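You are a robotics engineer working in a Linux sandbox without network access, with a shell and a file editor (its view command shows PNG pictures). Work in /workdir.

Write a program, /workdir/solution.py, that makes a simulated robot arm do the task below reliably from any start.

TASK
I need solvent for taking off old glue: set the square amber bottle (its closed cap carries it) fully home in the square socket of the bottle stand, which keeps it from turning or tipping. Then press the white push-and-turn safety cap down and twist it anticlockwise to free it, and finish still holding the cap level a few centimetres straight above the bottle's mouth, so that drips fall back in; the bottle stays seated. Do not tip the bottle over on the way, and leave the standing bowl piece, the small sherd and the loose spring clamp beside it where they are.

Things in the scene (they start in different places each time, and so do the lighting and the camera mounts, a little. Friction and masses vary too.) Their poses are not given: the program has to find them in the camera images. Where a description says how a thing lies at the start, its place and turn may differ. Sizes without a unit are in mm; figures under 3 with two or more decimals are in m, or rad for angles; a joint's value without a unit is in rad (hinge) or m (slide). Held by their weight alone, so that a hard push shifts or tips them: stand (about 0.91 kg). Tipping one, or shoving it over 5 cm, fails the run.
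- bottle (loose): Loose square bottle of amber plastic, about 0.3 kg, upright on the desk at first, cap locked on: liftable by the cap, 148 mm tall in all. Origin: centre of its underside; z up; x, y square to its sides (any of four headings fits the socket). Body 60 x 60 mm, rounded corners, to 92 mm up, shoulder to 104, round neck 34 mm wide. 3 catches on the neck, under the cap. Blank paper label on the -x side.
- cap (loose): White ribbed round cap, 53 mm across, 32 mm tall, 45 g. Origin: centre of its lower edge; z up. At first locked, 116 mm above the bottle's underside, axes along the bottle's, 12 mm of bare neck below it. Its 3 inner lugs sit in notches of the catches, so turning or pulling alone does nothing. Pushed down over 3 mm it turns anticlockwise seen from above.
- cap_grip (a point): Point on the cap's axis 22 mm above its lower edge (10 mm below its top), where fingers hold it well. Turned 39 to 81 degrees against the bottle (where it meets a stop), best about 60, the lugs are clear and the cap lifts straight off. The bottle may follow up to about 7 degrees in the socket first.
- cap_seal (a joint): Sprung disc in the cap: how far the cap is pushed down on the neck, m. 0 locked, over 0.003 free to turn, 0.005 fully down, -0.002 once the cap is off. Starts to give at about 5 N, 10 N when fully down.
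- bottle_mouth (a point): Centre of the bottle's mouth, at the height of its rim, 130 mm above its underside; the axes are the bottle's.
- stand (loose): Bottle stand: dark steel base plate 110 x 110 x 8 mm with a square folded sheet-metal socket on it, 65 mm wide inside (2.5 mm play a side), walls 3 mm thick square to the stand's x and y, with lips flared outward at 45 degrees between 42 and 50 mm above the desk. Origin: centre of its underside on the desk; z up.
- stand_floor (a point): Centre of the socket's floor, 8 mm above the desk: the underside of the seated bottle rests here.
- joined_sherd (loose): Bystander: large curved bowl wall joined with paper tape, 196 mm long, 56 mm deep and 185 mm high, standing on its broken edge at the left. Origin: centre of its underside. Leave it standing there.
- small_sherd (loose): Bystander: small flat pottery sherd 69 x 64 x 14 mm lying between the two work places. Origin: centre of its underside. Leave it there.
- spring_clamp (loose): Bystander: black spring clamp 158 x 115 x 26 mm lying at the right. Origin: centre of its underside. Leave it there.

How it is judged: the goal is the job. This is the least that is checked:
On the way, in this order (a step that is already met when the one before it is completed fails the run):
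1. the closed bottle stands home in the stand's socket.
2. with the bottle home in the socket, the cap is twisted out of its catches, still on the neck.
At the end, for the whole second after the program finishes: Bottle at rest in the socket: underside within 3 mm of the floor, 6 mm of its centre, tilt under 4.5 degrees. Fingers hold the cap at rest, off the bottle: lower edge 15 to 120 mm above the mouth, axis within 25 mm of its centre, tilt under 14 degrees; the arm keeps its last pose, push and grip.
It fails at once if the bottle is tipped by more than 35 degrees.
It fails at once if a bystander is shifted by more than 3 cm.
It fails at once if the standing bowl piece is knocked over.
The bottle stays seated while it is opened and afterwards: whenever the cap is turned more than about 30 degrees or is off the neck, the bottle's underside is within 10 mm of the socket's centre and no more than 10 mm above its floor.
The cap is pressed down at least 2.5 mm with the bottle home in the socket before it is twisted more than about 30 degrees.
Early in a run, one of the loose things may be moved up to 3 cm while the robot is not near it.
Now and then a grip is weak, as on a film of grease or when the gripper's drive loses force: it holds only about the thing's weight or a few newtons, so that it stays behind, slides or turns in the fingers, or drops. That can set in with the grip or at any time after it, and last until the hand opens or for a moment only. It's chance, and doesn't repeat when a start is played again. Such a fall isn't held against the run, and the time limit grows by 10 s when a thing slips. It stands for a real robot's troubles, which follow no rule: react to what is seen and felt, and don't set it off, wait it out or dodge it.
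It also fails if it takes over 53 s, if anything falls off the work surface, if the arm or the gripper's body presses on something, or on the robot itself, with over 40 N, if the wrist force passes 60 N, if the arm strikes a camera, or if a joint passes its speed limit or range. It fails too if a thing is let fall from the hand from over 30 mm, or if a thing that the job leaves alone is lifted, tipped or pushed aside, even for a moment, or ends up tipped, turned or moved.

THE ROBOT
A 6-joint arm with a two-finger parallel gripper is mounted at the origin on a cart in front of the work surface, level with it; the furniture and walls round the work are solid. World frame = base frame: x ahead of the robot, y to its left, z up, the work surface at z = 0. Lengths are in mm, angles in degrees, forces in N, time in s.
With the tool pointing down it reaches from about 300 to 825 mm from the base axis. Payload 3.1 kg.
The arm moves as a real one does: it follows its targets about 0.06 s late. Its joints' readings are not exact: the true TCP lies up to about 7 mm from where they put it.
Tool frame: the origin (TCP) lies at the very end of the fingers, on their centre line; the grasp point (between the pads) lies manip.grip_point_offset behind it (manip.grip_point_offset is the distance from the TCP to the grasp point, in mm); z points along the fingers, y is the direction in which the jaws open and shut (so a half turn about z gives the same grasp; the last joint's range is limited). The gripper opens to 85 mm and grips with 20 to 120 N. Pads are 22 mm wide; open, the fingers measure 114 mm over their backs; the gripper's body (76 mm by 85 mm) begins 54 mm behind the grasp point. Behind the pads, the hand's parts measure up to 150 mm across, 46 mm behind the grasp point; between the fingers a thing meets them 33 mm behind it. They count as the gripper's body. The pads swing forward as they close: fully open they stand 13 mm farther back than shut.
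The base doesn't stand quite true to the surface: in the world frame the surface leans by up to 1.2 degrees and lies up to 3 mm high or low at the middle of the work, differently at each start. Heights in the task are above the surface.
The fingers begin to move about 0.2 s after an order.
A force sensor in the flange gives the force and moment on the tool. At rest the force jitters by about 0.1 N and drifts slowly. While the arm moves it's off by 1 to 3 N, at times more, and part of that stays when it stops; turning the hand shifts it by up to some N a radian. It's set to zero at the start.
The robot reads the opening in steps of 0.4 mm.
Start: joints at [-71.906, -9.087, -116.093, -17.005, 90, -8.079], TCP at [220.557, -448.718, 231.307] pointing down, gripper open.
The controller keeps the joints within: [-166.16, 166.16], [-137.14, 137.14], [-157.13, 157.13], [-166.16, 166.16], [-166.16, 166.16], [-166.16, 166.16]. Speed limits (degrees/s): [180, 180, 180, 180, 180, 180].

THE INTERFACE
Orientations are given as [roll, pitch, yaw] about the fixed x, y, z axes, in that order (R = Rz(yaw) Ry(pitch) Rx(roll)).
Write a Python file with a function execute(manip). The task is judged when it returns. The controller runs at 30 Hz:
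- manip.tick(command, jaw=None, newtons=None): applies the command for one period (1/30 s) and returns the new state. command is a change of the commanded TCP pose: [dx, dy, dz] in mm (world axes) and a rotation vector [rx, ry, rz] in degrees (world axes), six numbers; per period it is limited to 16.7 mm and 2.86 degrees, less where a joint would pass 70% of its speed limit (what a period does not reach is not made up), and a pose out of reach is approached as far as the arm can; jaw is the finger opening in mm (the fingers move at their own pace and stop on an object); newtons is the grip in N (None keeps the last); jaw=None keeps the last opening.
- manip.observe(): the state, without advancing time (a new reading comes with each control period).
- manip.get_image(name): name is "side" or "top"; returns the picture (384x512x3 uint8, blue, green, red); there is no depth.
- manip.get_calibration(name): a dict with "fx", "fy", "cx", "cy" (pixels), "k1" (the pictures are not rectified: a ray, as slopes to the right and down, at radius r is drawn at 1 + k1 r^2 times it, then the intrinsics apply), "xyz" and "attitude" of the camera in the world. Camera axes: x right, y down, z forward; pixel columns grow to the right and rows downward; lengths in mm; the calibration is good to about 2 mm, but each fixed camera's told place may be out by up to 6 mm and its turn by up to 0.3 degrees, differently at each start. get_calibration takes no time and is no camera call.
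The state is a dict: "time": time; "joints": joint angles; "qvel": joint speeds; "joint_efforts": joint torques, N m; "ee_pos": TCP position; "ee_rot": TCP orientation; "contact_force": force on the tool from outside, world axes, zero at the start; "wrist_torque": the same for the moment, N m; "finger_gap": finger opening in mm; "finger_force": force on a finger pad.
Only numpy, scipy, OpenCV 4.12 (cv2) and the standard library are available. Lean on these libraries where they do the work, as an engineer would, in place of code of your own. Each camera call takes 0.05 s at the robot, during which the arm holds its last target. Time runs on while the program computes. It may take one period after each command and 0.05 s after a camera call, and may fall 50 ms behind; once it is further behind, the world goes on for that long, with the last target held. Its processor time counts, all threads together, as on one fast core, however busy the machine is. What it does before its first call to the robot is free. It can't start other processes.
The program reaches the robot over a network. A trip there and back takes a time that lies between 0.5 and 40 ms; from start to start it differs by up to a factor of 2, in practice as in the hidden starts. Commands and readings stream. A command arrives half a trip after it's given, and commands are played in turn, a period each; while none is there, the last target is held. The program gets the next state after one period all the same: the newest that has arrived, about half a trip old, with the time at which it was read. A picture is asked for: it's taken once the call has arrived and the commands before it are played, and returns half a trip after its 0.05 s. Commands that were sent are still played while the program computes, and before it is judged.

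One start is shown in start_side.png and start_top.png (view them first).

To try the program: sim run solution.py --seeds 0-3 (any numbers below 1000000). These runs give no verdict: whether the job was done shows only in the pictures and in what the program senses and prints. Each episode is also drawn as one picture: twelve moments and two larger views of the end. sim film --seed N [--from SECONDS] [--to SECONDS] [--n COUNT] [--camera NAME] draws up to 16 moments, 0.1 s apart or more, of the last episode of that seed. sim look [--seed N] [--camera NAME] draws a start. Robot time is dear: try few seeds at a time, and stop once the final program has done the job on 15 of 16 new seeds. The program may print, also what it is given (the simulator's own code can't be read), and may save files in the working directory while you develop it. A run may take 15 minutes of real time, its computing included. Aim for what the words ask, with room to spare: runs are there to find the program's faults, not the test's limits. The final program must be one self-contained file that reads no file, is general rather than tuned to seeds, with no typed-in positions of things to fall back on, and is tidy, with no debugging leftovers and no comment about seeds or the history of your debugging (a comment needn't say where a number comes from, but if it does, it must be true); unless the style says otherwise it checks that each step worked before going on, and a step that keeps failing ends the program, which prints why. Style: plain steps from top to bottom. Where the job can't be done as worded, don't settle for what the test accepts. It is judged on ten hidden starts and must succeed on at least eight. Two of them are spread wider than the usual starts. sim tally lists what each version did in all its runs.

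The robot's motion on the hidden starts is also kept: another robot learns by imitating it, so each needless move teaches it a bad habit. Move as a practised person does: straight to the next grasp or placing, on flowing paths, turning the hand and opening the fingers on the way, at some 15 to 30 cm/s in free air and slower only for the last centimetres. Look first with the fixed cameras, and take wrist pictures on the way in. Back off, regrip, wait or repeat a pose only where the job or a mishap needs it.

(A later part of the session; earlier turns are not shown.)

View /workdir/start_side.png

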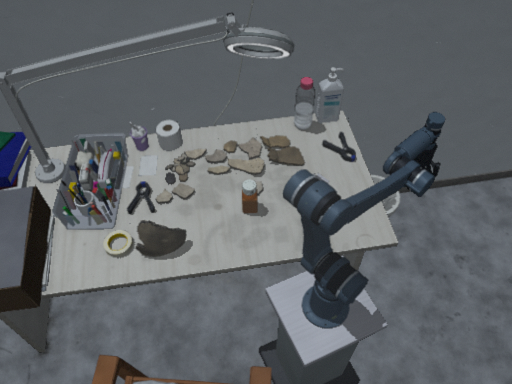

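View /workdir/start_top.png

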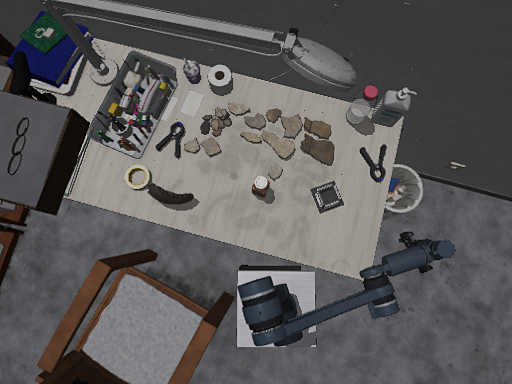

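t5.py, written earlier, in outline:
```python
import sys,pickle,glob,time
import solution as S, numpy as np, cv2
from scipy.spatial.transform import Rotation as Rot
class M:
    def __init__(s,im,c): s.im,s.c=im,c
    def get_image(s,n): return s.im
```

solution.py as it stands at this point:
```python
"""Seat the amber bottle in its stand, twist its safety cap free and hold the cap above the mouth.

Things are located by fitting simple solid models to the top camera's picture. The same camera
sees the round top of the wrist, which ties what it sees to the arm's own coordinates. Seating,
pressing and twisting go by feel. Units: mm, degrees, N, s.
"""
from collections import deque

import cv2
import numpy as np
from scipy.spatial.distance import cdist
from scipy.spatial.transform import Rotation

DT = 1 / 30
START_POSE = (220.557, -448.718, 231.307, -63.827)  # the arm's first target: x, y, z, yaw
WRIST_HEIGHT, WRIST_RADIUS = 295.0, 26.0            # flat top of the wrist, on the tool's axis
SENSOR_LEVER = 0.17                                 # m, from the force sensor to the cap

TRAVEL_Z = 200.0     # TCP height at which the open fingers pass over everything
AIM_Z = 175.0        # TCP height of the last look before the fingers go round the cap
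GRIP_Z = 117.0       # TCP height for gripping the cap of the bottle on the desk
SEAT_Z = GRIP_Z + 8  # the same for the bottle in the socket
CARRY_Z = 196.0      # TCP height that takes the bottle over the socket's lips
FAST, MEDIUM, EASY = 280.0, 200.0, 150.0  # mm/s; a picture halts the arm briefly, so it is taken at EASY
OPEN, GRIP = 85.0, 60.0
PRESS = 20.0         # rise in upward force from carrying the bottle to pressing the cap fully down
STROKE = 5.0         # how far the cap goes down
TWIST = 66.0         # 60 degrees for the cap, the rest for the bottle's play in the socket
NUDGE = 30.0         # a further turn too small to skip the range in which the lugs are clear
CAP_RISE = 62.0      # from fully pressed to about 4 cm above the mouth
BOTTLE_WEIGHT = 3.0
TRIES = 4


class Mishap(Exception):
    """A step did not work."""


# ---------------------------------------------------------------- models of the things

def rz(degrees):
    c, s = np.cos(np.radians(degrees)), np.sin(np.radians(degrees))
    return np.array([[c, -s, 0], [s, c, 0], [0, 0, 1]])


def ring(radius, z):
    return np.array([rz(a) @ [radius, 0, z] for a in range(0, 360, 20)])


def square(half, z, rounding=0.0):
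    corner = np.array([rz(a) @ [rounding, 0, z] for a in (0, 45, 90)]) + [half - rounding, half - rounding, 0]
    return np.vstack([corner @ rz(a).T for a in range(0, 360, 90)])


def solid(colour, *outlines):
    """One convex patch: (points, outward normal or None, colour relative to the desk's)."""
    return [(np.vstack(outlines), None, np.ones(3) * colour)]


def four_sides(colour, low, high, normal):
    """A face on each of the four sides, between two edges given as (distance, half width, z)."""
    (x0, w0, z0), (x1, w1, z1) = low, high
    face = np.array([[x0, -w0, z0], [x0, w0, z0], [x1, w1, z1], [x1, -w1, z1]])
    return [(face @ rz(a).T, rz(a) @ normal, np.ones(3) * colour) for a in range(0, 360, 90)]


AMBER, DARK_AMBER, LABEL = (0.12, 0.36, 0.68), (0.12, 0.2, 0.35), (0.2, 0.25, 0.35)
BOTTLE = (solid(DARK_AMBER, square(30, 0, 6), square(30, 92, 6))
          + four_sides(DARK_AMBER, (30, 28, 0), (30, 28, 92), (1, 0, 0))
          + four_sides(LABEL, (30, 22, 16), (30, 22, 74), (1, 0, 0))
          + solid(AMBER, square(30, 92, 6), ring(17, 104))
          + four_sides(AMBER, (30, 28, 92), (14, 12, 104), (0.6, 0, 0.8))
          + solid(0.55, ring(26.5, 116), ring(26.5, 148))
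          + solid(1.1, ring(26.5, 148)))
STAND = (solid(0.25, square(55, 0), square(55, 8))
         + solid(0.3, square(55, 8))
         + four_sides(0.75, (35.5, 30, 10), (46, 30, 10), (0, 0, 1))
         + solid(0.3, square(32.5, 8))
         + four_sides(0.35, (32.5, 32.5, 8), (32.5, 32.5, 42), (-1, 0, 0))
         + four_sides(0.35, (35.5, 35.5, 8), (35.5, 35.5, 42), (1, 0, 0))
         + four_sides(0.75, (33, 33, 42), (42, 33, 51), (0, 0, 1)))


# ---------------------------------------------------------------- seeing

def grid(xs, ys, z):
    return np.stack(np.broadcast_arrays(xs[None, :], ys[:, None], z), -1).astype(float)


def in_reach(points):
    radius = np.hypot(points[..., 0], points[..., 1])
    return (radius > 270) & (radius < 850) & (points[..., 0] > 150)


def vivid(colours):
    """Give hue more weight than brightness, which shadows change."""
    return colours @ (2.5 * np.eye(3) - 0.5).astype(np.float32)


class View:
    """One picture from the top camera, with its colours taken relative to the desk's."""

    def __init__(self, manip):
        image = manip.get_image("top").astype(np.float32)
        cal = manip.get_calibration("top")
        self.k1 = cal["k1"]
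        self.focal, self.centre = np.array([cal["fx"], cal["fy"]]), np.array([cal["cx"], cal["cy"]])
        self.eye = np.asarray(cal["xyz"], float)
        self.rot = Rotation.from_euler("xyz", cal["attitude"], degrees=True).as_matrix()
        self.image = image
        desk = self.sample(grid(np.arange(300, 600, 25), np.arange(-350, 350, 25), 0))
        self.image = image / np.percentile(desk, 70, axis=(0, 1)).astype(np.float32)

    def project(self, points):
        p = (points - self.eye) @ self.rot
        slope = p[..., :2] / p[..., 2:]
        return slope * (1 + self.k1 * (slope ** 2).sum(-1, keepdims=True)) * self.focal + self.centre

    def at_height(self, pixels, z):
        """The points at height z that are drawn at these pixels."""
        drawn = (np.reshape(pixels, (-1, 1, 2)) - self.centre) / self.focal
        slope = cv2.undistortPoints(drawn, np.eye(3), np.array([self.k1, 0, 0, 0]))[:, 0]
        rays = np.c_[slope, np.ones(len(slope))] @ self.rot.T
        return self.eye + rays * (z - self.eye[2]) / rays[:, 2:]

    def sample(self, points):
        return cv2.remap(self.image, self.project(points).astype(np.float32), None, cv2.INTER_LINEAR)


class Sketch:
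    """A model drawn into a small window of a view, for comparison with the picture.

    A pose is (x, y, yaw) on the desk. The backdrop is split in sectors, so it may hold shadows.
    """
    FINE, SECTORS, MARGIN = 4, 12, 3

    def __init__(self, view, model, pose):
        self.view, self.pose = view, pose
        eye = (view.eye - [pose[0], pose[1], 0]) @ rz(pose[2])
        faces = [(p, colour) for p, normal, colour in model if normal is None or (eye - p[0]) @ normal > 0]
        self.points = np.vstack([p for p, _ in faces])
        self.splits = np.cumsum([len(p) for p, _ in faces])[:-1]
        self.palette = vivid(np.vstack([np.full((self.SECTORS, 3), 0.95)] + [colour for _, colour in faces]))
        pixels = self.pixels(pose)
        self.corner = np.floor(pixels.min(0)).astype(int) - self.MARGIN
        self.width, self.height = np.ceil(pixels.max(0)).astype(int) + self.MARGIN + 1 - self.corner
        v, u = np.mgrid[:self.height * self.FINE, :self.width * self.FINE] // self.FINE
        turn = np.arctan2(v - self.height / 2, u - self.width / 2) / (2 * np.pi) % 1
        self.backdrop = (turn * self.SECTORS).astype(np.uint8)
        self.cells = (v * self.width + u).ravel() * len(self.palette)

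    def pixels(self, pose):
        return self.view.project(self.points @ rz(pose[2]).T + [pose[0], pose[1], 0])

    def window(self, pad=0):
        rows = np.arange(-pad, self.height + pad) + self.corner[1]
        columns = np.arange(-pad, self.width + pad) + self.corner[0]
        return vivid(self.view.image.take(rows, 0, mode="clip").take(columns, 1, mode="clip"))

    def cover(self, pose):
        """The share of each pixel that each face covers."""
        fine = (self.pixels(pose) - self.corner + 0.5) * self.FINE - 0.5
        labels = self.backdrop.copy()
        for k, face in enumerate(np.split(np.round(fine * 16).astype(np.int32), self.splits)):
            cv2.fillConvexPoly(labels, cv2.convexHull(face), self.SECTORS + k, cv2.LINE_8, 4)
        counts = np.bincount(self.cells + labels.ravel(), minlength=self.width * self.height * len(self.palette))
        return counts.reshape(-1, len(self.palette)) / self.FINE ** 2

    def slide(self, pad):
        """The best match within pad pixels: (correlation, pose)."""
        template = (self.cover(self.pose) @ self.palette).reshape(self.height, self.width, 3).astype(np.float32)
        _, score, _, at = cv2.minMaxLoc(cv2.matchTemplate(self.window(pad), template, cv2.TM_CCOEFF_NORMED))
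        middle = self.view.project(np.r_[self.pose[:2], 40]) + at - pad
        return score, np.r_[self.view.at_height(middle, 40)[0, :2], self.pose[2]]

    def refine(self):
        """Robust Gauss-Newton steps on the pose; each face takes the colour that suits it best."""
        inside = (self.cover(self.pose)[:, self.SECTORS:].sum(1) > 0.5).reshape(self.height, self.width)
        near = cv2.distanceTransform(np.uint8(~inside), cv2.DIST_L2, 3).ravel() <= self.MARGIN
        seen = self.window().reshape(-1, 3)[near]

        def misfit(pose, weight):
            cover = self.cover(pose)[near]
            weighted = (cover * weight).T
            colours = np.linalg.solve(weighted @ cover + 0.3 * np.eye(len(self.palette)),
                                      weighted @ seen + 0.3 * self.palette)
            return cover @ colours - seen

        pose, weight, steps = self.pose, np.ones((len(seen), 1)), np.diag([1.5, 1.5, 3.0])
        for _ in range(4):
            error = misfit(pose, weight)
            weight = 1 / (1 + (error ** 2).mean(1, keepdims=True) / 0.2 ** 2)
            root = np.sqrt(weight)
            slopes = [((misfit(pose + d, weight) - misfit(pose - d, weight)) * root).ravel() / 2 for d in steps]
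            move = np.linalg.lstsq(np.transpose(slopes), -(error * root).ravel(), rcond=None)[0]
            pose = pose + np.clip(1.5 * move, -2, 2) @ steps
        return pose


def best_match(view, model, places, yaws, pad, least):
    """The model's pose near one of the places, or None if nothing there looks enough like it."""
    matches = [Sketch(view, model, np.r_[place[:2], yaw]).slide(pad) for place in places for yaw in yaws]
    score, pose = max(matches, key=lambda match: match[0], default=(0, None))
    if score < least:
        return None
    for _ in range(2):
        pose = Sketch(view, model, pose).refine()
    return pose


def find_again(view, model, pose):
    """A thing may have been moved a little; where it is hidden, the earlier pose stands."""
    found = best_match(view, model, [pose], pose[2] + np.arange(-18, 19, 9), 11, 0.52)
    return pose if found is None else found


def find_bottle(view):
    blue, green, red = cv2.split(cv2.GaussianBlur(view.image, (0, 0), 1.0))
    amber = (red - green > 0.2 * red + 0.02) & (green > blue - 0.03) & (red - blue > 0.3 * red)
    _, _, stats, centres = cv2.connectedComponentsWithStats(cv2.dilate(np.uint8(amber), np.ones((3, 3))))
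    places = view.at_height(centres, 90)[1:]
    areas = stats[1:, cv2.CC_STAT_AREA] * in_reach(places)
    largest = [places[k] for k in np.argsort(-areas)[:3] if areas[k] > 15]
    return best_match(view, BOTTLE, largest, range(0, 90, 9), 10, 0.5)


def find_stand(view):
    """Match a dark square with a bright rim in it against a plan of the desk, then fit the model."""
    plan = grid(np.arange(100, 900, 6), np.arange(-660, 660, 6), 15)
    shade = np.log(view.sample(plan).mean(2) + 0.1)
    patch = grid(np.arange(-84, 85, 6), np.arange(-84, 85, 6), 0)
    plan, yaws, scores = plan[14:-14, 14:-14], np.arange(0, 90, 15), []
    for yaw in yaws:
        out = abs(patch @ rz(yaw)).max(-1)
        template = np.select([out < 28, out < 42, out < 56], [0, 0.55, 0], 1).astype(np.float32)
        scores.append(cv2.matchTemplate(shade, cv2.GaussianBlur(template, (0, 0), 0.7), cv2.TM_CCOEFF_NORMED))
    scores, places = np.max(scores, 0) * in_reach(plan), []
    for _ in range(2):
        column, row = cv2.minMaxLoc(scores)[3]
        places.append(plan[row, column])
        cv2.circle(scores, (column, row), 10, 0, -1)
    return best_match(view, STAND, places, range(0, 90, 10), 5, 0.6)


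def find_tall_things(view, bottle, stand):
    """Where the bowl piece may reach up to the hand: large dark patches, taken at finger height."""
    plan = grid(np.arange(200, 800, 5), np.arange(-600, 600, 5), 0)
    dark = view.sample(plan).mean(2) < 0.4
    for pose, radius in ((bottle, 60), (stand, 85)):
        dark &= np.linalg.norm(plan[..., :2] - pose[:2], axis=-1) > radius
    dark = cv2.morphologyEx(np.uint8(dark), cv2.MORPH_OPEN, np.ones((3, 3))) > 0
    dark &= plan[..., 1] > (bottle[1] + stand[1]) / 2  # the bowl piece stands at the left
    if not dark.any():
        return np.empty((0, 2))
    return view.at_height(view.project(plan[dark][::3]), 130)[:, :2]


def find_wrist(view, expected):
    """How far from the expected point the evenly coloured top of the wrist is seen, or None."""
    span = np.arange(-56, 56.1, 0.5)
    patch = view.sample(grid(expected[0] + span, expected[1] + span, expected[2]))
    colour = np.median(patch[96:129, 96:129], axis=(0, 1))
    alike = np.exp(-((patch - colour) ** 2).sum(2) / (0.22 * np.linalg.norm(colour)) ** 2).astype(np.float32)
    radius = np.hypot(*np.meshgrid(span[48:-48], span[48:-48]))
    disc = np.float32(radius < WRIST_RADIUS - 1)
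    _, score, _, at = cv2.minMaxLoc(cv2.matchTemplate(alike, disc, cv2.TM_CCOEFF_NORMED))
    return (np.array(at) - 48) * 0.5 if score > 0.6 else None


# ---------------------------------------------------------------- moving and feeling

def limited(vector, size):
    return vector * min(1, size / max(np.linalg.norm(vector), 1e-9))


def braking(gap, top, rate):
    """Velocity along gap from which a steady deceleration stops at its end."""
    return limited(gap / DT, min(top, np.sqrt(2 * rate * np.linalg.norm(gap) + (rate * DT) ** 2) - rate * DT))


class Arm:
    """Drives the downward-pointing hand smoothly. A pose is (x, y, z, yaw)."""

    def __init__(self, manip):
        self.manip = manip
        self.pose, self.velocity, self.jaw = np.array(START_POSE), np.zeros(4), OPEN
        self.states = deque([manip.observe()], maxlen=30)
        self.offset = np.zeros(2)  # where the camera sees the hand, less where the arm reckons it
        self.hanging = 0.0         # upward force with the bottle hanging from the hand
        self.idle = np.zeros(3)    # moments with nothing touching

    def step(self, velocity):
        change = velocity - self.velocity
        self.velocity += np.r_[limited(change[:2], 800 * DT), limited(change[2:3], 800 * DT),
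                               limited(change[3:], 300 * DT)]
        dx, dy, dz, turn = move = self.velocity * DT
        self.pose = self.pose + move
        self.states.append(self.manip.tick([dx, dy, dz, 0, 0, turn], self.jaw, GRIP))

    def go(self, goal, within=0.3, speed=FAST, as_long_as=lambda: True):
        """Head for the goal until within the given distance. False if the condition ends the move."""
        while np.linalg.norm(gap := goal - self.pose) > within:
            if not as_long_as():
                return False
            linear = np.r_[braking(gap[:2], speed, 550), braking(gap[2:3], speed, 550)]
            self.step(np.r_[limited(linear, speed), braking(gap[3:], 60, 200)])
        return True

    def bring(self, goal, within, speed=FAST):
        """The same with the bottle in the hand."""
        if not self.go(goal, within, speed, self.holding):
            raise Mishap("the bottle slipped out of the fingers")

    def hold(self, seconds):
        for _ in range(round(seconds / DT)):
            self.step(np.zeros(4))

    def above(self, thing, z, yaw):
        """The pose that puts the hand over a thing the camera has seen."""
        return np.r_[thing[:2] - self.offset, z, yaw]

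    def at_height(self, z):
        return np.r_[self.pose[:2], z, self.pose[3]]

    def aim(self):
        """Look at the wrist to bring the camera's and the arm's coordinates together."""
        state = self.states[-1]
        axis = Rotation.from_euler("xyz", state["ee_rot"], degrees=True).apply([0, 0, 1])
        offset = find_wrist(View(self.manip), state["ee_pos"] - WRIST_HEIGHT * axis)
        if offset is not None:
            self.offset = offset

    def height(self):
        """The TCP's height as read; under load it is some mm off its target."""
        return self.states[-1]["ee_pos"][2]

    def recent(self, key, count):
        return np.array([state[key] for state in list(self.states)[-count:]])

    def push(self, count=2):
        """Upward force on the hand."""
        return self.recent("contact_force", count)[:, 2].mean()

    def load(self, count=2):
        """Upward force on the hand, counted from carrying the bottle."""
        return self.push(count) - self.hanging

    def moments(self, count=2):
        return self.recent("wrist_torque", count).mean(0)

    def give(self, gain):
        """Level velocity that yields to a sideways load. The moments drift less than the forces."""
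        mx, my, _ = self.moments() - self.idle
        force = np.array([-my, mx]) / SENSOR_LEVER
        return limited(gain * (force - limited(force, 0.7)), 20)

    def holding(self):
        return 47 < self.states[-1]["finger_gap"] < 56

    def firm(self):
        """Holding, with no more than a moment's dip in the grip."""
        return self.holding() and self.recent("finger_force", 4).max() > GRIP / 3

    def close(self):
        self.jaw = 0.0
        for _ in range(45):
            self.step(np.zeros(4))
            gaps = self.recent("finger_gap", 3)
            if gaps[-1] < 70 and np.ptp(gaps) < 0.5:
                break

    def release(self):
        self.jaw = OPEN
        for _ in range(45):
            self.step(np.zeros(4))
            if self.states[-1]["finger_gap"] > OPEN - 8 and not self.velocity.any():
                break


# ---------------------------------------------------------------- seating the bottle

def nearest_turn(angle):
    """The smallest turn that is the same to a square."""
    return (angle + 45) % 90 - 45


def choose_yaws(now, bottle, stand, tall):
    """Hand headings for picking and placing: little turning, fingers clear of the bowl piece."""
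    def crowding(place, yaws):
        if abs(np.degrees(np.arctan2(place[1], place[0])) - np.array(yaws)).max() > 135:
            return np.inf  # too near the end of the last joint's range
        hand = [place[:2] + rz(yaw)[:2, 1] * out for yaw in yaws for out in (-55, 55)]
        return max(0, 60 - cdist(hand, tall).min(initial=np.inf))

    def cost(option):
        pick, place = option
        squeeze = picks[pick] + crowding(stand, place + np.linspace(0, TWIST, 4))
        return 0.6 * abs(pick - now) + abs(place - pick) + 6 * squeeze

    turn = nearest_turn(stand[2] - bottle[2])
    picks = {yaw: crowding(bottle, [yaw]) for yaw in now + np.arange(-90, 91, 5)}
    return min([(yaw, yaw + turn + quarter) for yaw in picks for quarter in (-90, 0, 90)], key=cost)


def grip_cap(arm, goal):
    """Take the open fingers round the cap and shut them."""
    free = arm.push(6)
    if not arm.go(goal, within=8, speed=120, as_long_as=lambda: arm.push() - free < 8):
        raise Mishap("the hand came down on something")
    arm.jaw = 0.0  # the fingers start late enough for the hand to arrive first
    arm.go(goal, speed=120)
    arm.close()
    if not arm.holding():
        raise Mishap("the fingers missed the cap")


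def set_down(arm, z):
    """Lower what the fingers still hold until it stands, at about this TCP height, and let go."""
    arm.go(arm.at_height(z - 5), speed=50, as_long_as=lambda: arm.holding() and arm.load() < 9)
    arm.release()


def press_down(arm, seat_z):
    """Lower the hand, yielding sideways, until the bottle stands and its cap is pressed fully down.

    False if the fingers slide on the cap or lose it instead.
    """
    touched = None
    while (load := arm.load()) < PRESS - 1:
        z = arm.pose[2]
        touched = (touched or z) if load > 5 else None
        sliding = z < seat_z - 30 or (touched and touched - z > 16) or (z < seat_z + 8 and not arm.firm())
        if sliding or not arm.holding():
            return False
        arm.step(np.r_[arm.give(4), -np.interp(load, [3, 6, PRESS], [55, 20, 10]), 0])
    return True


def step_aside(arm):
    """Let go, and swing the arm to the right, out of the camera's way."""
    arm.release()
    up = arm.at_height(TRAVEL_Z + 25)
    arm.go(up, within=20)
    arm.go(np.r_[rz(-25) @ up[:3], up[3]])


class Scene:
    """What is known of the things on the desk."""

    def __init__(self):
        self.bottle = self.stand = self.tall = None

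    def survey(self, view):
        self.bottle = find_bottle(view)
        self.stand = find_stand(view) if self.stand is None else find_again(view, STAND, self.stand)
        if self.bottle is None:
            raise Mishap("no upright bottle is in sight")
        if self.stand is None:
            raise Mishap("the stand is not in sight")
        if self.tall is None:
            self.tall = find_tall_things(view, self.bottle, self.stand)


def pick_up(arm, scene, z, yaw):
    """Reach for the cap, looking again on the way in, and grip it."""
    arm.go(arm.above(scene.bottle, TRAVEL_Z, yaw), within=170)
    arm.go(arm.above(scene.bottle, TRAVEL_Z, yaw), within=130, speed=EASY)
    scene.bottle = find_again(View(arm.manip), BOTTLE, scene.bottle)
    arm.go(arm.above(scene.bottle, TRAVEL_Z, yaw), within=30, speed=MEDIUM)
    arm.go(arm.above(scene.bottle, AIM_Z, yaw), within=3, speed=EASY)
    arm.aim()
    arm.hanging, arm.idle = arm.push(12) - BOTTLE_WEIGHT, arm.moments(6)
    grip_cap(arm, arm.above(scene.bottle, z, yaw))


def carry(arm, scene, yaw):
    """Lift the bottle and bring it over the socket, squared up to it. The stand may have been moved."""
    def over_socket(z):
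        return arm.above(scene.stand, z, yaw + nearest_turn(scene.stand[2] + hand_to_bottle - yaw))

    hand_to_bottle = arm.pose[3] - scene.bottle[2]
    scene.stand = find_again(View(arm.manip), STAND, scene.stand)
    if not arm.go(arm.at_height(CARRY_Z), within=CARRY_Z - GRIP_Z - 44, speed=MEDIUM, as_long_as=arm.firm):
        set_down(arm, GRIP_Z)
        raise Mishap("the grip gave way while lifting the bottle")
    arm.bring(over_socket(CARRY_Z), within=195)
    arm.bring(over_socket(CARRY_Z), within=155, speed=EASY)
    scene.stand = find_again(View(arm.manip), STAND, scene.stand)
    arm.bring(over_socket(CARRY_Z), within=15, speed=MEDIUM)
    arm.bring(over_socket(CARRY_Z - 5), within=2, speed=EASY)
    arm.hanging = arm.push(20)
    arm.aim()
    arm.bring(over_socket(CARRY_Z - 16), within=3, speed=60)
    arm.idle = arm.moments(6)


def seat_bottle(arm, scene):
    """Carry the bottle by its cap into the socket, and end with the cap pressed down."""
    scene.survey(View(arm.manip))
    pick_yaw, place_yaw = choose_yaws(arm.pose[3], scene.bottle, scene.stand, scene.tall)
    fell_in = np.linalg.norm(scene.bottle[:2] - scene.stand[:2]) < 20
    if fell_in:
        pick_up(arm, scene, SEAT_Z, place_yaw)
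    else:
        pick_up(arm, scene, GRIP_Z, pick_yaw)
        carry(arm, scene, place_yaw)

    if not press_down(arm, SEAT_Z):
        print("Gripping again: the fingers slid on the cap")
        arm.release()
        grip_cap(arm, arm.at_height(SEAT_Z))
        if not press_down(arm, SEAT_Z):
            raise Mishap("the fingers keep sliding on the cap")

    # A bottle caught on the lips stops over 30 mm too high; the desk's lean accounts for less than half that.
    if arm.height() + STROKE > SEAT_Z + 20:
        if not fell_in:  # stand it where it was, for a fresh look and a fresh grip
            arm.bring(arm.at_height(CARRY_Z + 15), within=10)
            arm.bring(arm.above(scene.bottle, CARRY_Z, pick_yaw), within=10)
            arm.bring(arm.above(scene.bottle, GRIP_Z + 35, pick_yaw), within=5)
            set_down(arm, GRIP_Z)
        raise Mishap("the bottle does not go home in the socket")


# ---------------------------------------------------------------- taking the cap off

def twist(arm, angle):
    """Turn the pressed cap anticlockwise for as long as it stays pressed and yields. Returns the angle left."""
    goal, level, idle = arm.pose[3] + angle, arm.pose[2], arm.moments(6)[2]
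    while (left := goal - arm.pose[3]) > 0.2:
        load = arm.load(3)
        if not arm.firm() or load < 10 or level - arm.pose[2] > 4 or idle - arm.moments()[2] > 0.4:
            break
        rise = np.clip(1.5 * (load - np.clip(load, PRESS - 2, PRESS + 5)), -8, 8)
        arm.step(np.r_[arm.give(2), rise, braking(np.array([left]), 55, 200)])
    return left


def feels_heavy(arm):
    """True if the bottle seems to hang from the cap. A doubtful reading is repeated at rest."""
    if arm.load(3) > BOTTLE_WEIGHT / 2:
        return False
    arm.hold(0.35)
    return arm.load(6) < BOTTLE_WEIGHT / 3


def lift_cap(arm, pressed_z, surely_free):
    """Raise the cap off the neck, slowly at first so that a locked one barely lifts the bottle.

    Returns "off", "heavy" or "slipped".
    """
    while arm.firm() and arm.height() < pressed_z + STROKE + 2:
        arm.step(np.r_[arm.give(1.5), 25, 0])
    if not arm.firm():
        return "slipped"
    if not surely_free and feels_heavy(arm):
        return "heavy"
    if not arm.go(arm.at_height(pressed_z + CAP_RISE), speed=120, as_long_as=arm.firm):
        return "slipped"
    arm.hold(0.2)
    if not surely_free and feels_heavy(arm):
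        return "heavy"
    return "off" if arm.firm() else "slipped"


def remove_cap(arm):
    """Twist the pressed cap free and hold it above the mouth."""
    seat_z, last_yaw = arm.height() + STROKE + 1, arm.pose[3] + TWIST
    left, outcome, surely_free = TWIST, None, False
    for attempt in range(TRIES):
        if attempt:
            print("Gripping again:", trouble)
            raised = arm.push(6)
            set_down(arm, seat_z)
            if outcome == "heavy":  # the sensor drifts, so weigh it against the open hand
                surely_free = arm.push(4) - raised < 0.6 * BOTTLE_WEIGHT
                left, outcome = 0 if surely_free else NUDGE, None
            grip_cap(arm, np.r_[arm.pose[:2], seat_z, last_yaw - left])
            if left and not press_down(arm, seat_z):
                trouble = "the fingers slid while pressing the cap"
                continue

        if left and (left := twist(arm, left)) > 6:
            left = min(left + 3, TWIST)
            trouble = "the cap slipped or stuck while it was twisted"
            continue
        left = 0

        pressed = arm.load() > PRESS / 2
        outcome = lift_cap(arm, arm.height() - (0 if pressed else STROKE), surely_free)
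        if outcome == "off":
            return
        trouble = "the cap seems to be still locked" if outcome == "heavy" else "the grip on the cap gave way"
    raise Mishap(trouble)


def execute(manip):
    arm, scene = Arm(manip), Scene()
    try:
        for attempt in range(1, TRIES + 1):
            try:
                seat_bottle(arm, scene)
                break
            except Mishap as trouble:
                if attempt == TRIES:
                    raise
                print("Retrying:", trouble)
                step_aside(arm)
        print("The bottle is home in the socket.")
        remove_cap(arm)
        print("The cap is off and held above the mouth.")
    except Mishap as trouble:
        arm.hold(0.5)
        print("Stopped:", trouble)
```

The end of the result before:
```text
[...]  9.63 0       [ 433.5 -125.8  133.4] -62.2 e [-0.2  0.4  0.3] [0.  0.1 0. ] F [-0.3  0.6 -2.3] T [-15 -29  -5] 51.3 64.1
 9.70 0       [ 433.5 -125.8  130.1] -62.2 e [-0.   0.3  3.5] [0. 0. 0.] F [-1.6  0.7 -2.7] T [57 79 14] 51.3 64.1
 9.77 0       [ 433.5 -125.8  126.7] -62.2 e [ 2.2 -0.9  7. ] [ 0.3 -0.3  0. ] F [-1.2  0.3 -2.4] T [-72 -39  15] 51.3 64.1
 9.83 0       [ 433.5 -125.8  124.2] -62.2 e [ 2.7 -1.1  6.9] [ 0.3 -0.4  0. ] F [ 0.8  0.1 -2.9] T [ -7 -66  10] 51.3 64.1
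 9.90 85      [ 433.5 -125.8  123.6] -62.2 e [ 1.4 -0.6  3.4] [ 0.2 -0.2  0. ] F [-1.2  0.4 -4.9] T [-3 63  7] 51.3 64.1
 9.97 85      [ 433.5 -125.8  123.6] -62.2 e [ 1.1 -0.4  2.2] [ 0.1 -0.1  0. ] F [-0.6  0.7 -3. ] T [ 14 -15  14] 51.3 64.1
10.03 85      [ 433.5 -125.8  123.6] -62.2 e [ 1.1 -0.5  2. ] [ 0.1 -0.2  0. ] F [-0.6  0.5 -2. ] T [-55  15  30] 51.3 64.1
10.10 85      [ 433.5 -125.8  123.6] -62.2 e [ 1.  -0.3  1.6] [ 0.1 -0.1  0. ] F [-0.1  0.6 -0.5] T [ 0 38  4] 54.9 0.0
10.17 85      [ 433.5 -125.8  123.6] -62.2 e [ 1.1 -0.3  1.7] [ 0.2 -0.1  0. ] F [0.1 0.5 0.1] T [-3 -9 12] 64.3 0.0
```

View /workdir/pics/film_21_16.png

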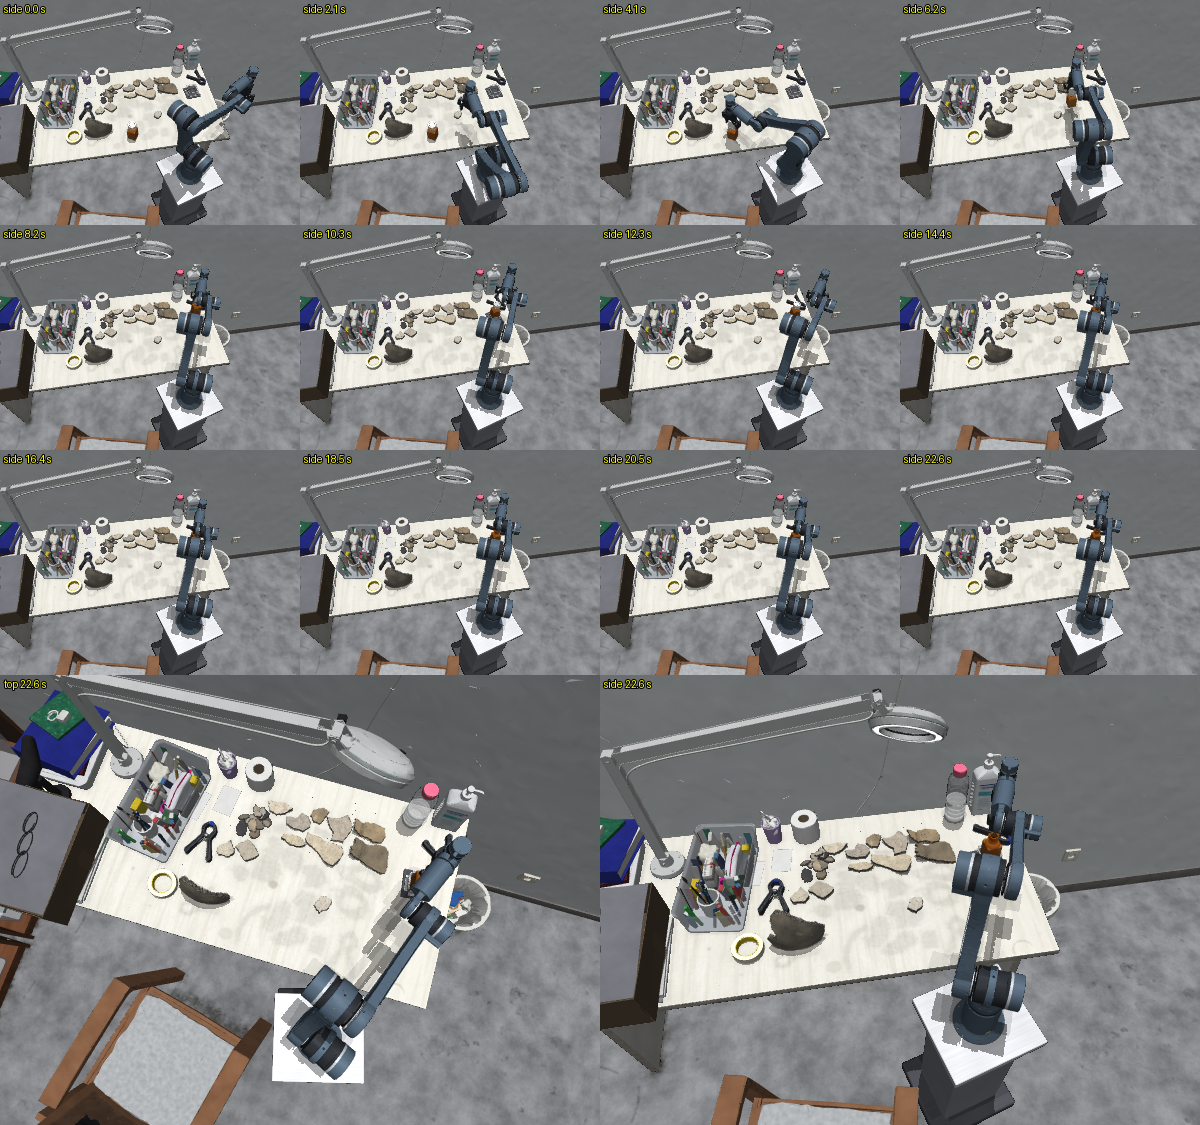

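```bash
cd /workdir; python3 - <<'E'
s=open('solution.py').read()
def rep(a,b):
    global s
    assert s.count(a)==1,a
    s=s.replace(a,b)
rep("11, 0.52)","11, 0.57)")
rep("    arm.go(np.r_[rz(-25) @ up[:3], up[3]])","    arm.go(np.r_[rz(-np.degrees(260 / np.hypot(*up[:2]))) @ up[:3], up[3]])")
a=s.index("def pick_up("); b=s.index("def carry(")
s=s[:a]+'''def reach_and_grip(arm, model, thing, z, yaw):
    """Reach over the thing, looking again on the way in, and grip the cap. Returns the thing's pose."""
    arm.go(arm.above(thing, TRAVEL_Z, yaw), within=170)
    arm.go(arm.above(thing, TRAVEL_Z, yaw), within=130, speed=EASY)
    thing = find_again(View(arm.manip), model, thing)
    arm.go(arm.above(thing, TRAVEL_Z, yaw), within=30, speed=MEDIUM)
    arm.go(arm.above(thing, AIM_Z, yaw), within=3, speed=EASY)
    arm.aim()
    arm.hanging, arm.idle = arm.push(12) - BOTTLE_WEIGHT, arm.moments(6)
    grip_cap(arm, arm.above(thing, z, yaw))
    return thing


def lift_bottle(arm):
    """Start straight up, far enough to know that the grip holds."""
    grip = arm.pose
    for attempt in range(TRIES):
        if attempt:
            print("Gripping again: the grip gave way while lifting the bottle")
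            grip_cap(arm, grip)
        if arm.go(arm.at_height(CARRY_Z), within=CARRY_Z - GRIP_Z - 44, speed=MEDIUM, as_long_as=arm.firm):
            return
        set_down(arm, GRIP_Z)
    raise Mishap("the grip keeps giving way")


'''+s[b:]
rep('''    """Lift the bottle and bring it over the socket, squared up to it. The stand may have been moved."""''','''    """Bring the bottle over the socket, squared up to it, looking again on the way in."""''')
rep('''    scene.stand = find_again(View(arm.manip), STAND, scene.stand)
    if not arm.go(arm.at_height(CARRY_Z), within=CARRY_Z - GRIP_Z - 44, speed=MEDIUM, as_long_as=arm.firm):
        set_down(arm, GRIP_Z)
        raise Mishap("the grip gave way while lifting the bottle")
''','')
rep('''        pick_up(arm, scene, SEAT_Z, place_yaw)
    else:
        pick_up(arm, scene, GRIP_Z, pick_yaw)
''','''        reach_and_grip(arm, STAND, scene.stand, SEAT_Z, place_yaw)
    else:
        scene.bottle = reach_and_grip(arm, BOTTLE, scene.bottle, GRIP_Z, pick_yaw)
        scene.stand = find_again(View(arm.manip), STAND, scene.stand)
        lift_bottle(arm)
''')
rep('''    arm.hold(0.35)
''','''    arm.go(arm.at_height(arm.height()), speed=50)
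    arm.hold(0.3)
''')
rep('''    left, outcome, surely_free = TWIST, None, False
''','''    left, outcome, trouble, surely_free = TWIST, None, None, False
''')
open('solution.py','w').write(s)
E
mkdir -p looks; for s in $(seq 100 159); do f=$(sim look --seed $s --camera top | grep -o '/workdir.*png'); mv $f looks/$s.png; done
cat > t9.py <<'E'
from t5 import *
cal=pickle.load(open(glob.glob('data/p_*')[0],'rb'))['top_cal']; r=[];B=[];T=[];sc=[]
for f in sorted(glob.glob('looks/*')):
    v=S.View(M(cv2.imread(f),cal)); b=S.find_bottle(v); s=S.find_stand(v)
    if b is None or s is None: print(f,b,s); continue
    tall=S.find_tall_things(v,b,s); y=S.choose_yaws(-63.8,b,s,tall); B.append(b);T.append(s)
    sc.append([S.Sketch(v,S.BOTTLE,b).slide(2)[0],S.Sketch(v,S.STAND,s).slide(2)[0],*y,np.linalg.norm((b-s)[:2])])
    g=S.grid(np.arange(250,680,2.8),np.arange(-420,520,2.8),130); pl=np.clip(v.sample(g)*200,0,255).astype(np.uint8)
    q=lambda p:tuple(((p[:2]-[250,-420])/2.8).astype(int).tolist())
    for p in tall: cv2.circle(pl,q(p),0,(0,0,255),-1)
    for p,yy in ((b,[y[0]]),(s,[y[1],y[1]+66])):
        for a in yy: cv2.line(pl,q(p[:2]+S.rz(a)[:2,1]*75),q(p[:2]-S.rz(a)[:2,1]*75),(0,255,0),1)
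    r.append(np.ascontiguousarray(pl.transpose(1,0,2)[::-1,::-1]))
np.set_printoptions(precision=2)
for X in(B,T,sc): print(np.min(X,0),np.max(X,0))
r+=[r[0]*0]*(-len(r)%6)
cv2.imwrite('v.png',np.vstack([np.hstack(r[i:i+6]) for i in range(0,len(r),6)]))
ws=[]; o=cv2.minMaxLoc
def spy(x): z=o(x); ws.append(z[1]); return z
cv2.minMaxLoc=spy
for f in glob.glob('old/r_*')+glob.glob('data/r_*'):
    for b4,n,im,c,s in pickle.load(open(f,'rb'))[1][1:]:
        if n=='top': S.find_wrist(S.View(M(im,c)),b4['ee_pos']-Rot.from_euler('xyz',b4['ee_rot'],degrees=True).as_matrix()[:,2]*295)
print('wrist',len(ws),np.sort(ws)[:5])
E
python3 t9.py
```

View /workdir/v.png

```text
looks/128.png [463.8 279.4  77.3] None
[ 330.87 -347.91   -6.34] [587.87 303.    82.23]
[ 266.82 -319.89   -2.57] [560.07 356.33  85.12]
[   0.63    0.63 -108.8  -107.52  193.27] [  0.9    0.94  21.2   54.15 622.73]
wrist 137 [0.75 0.79 0.81 0.81 0.81]
```

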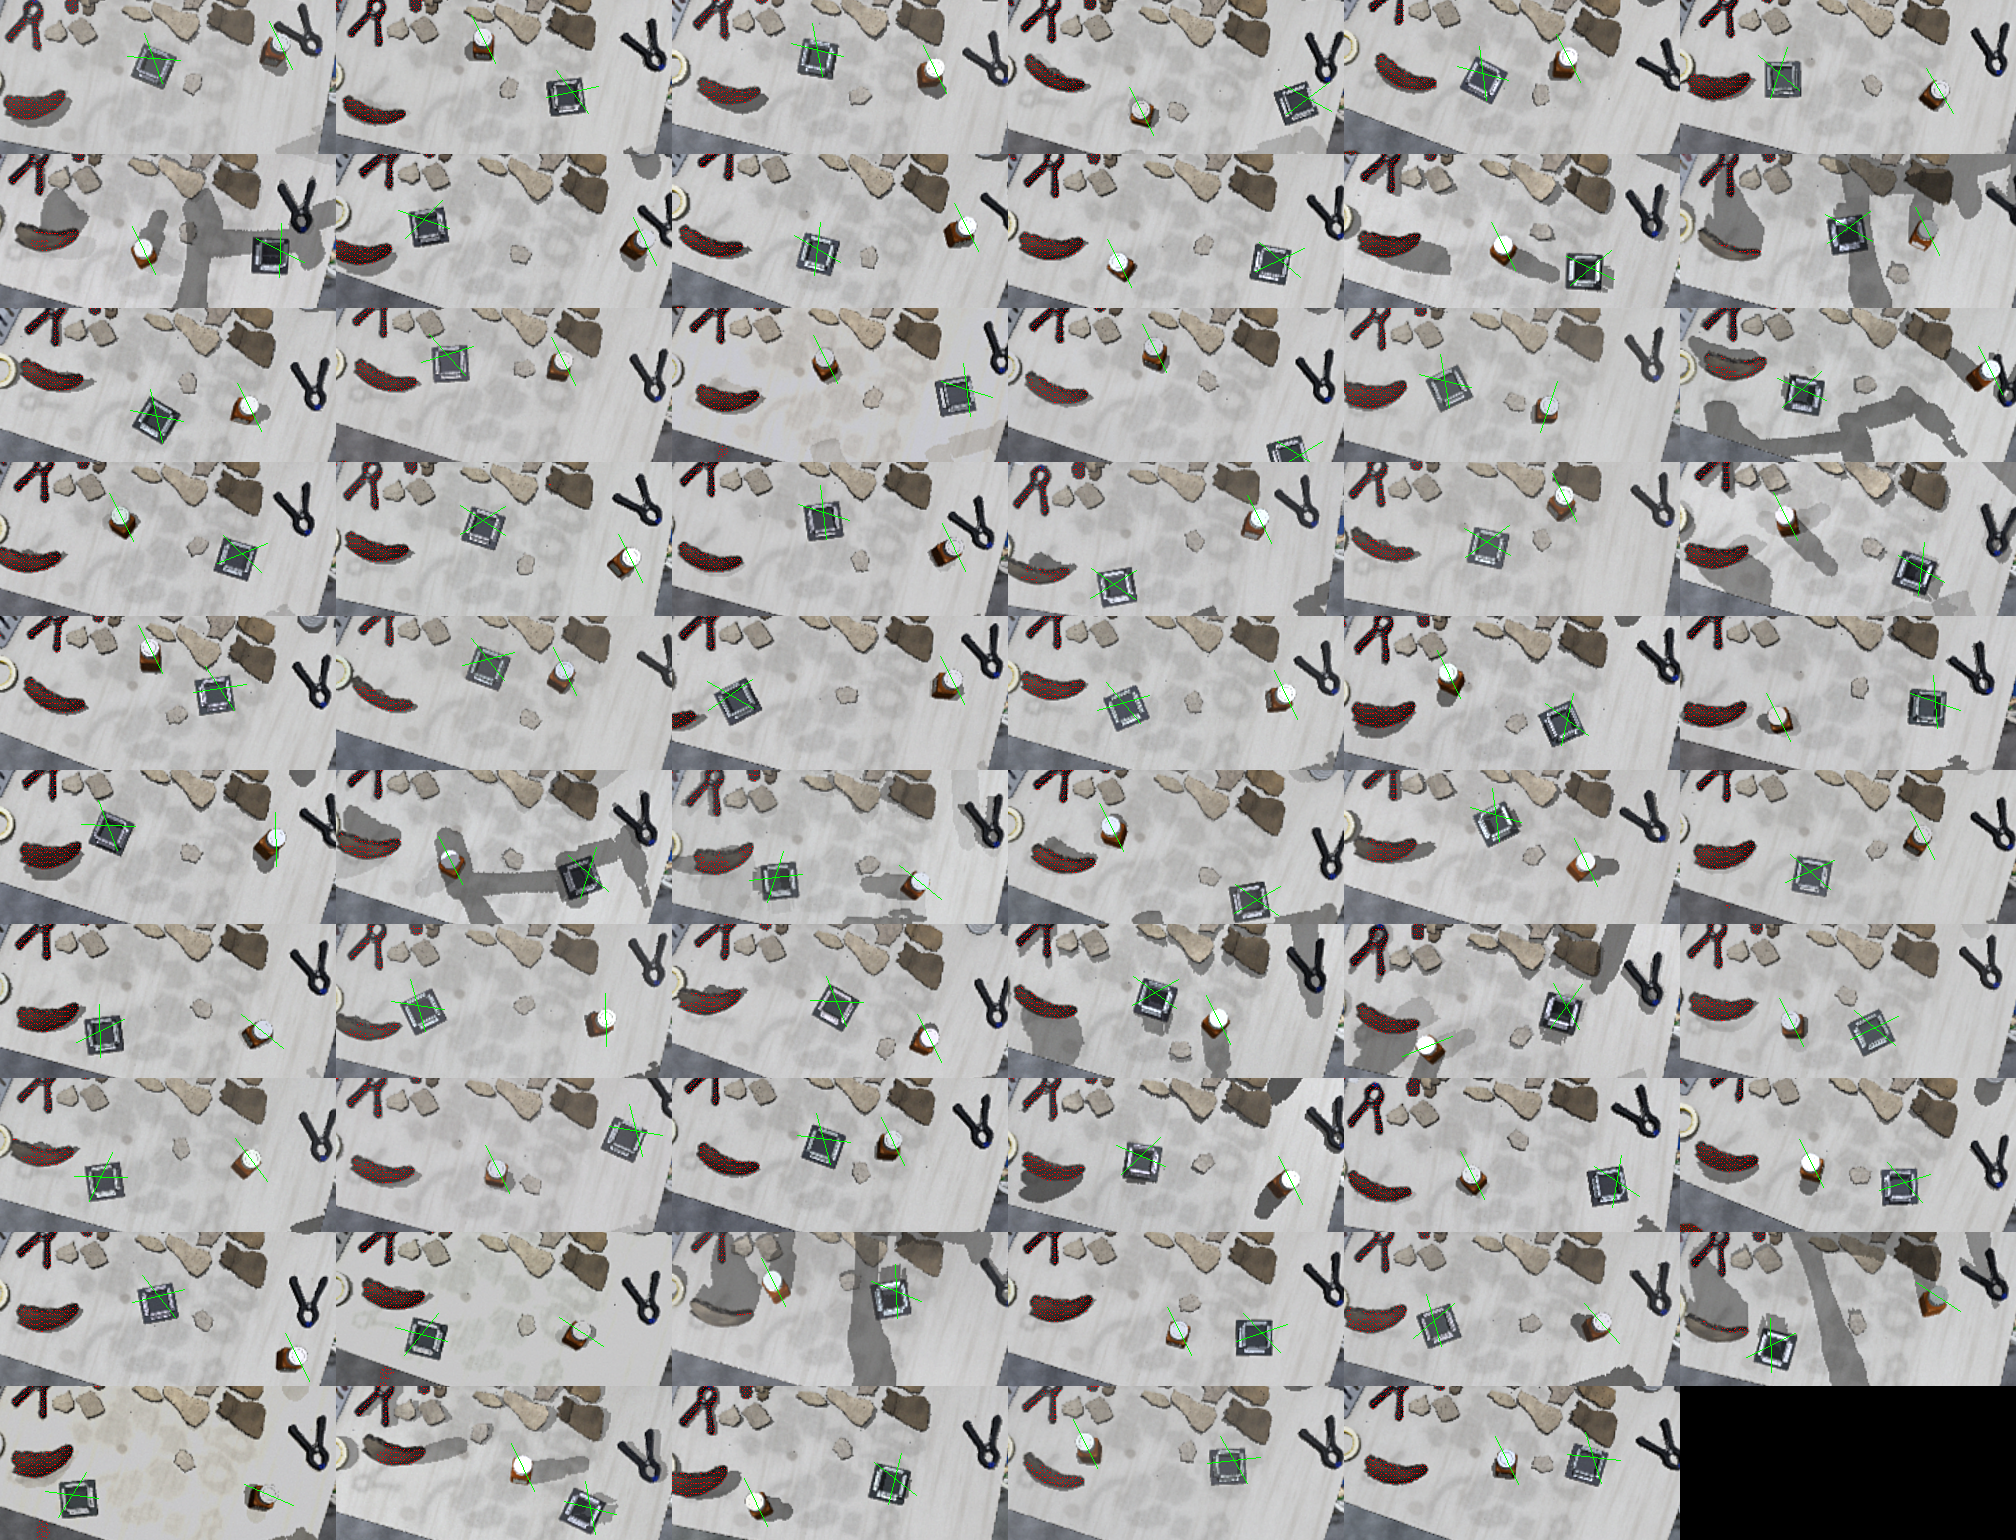

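```bash
cd /workdir; cat > t10.py <<'E'
from t5 import *
cal=pickle.load(open(glob.glob('data/p_*')[0],'rb'))['top_cal']; r=[]
bm=S.best_match
def spy(view,model,places,yaws,pad,least):
    print('  ',[(p[:2].round().tolist(),round(max(S.Sketch(view,model,np.r_[p[:2],y]).slide(pad)[0] for y in yaws),2)) for p in places]); return bm(view,model,places,yaws,pad,least)
S.best_match=spy
for k in (128,106,111,132,151,154):
    im=cv2.imread('looks/%d.png'%k); v=S.View(M(im,cal)); print(k); S.find_bottle(v); S.find_stand(v)
    r.append(cv2.resize(im[120:260,120:400],None,fx=3.5,fy=3.5,interpolation=cv2.INTER_CUBIC))
cv2.imwrite('v.png',np.vstack([np.hstack(r[i:i+2]) for i in range(0,6,2)]))
E
python3 t10.py
```

View /workdir/v.png

```text
128
   [([446.0, 267.0], 0.87)]
   [([502.0, 474.0], 0.57), ([652.0, -174.0], 0.51)]
106
   [([390.0, 115.0], 0.75)]
   [([412.0, -264.0], 0.8), ([634.0, -168.0], 0.53)]
111
   [([445.0, -161.0], 0.64)]
   [([622.0, -204.0], 0.57), ([472.0, 48.0], 0.72)]
132
   [([408.0, 195.0], 0.69)]
   [([394.0, -180.0], 0.73), ([496.0, 438.0], 0.55)]
151
   [([515.0, 222.0], 0.71)]
   [([724.0, -198.0], 0.51), ([514.0, -108.0], 0.63)]
154
   [([479.0, -189.0], 0.78)]
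   [([364.0, 264.0], 0.76), ([646.0, -174.0], 0.52)]
```

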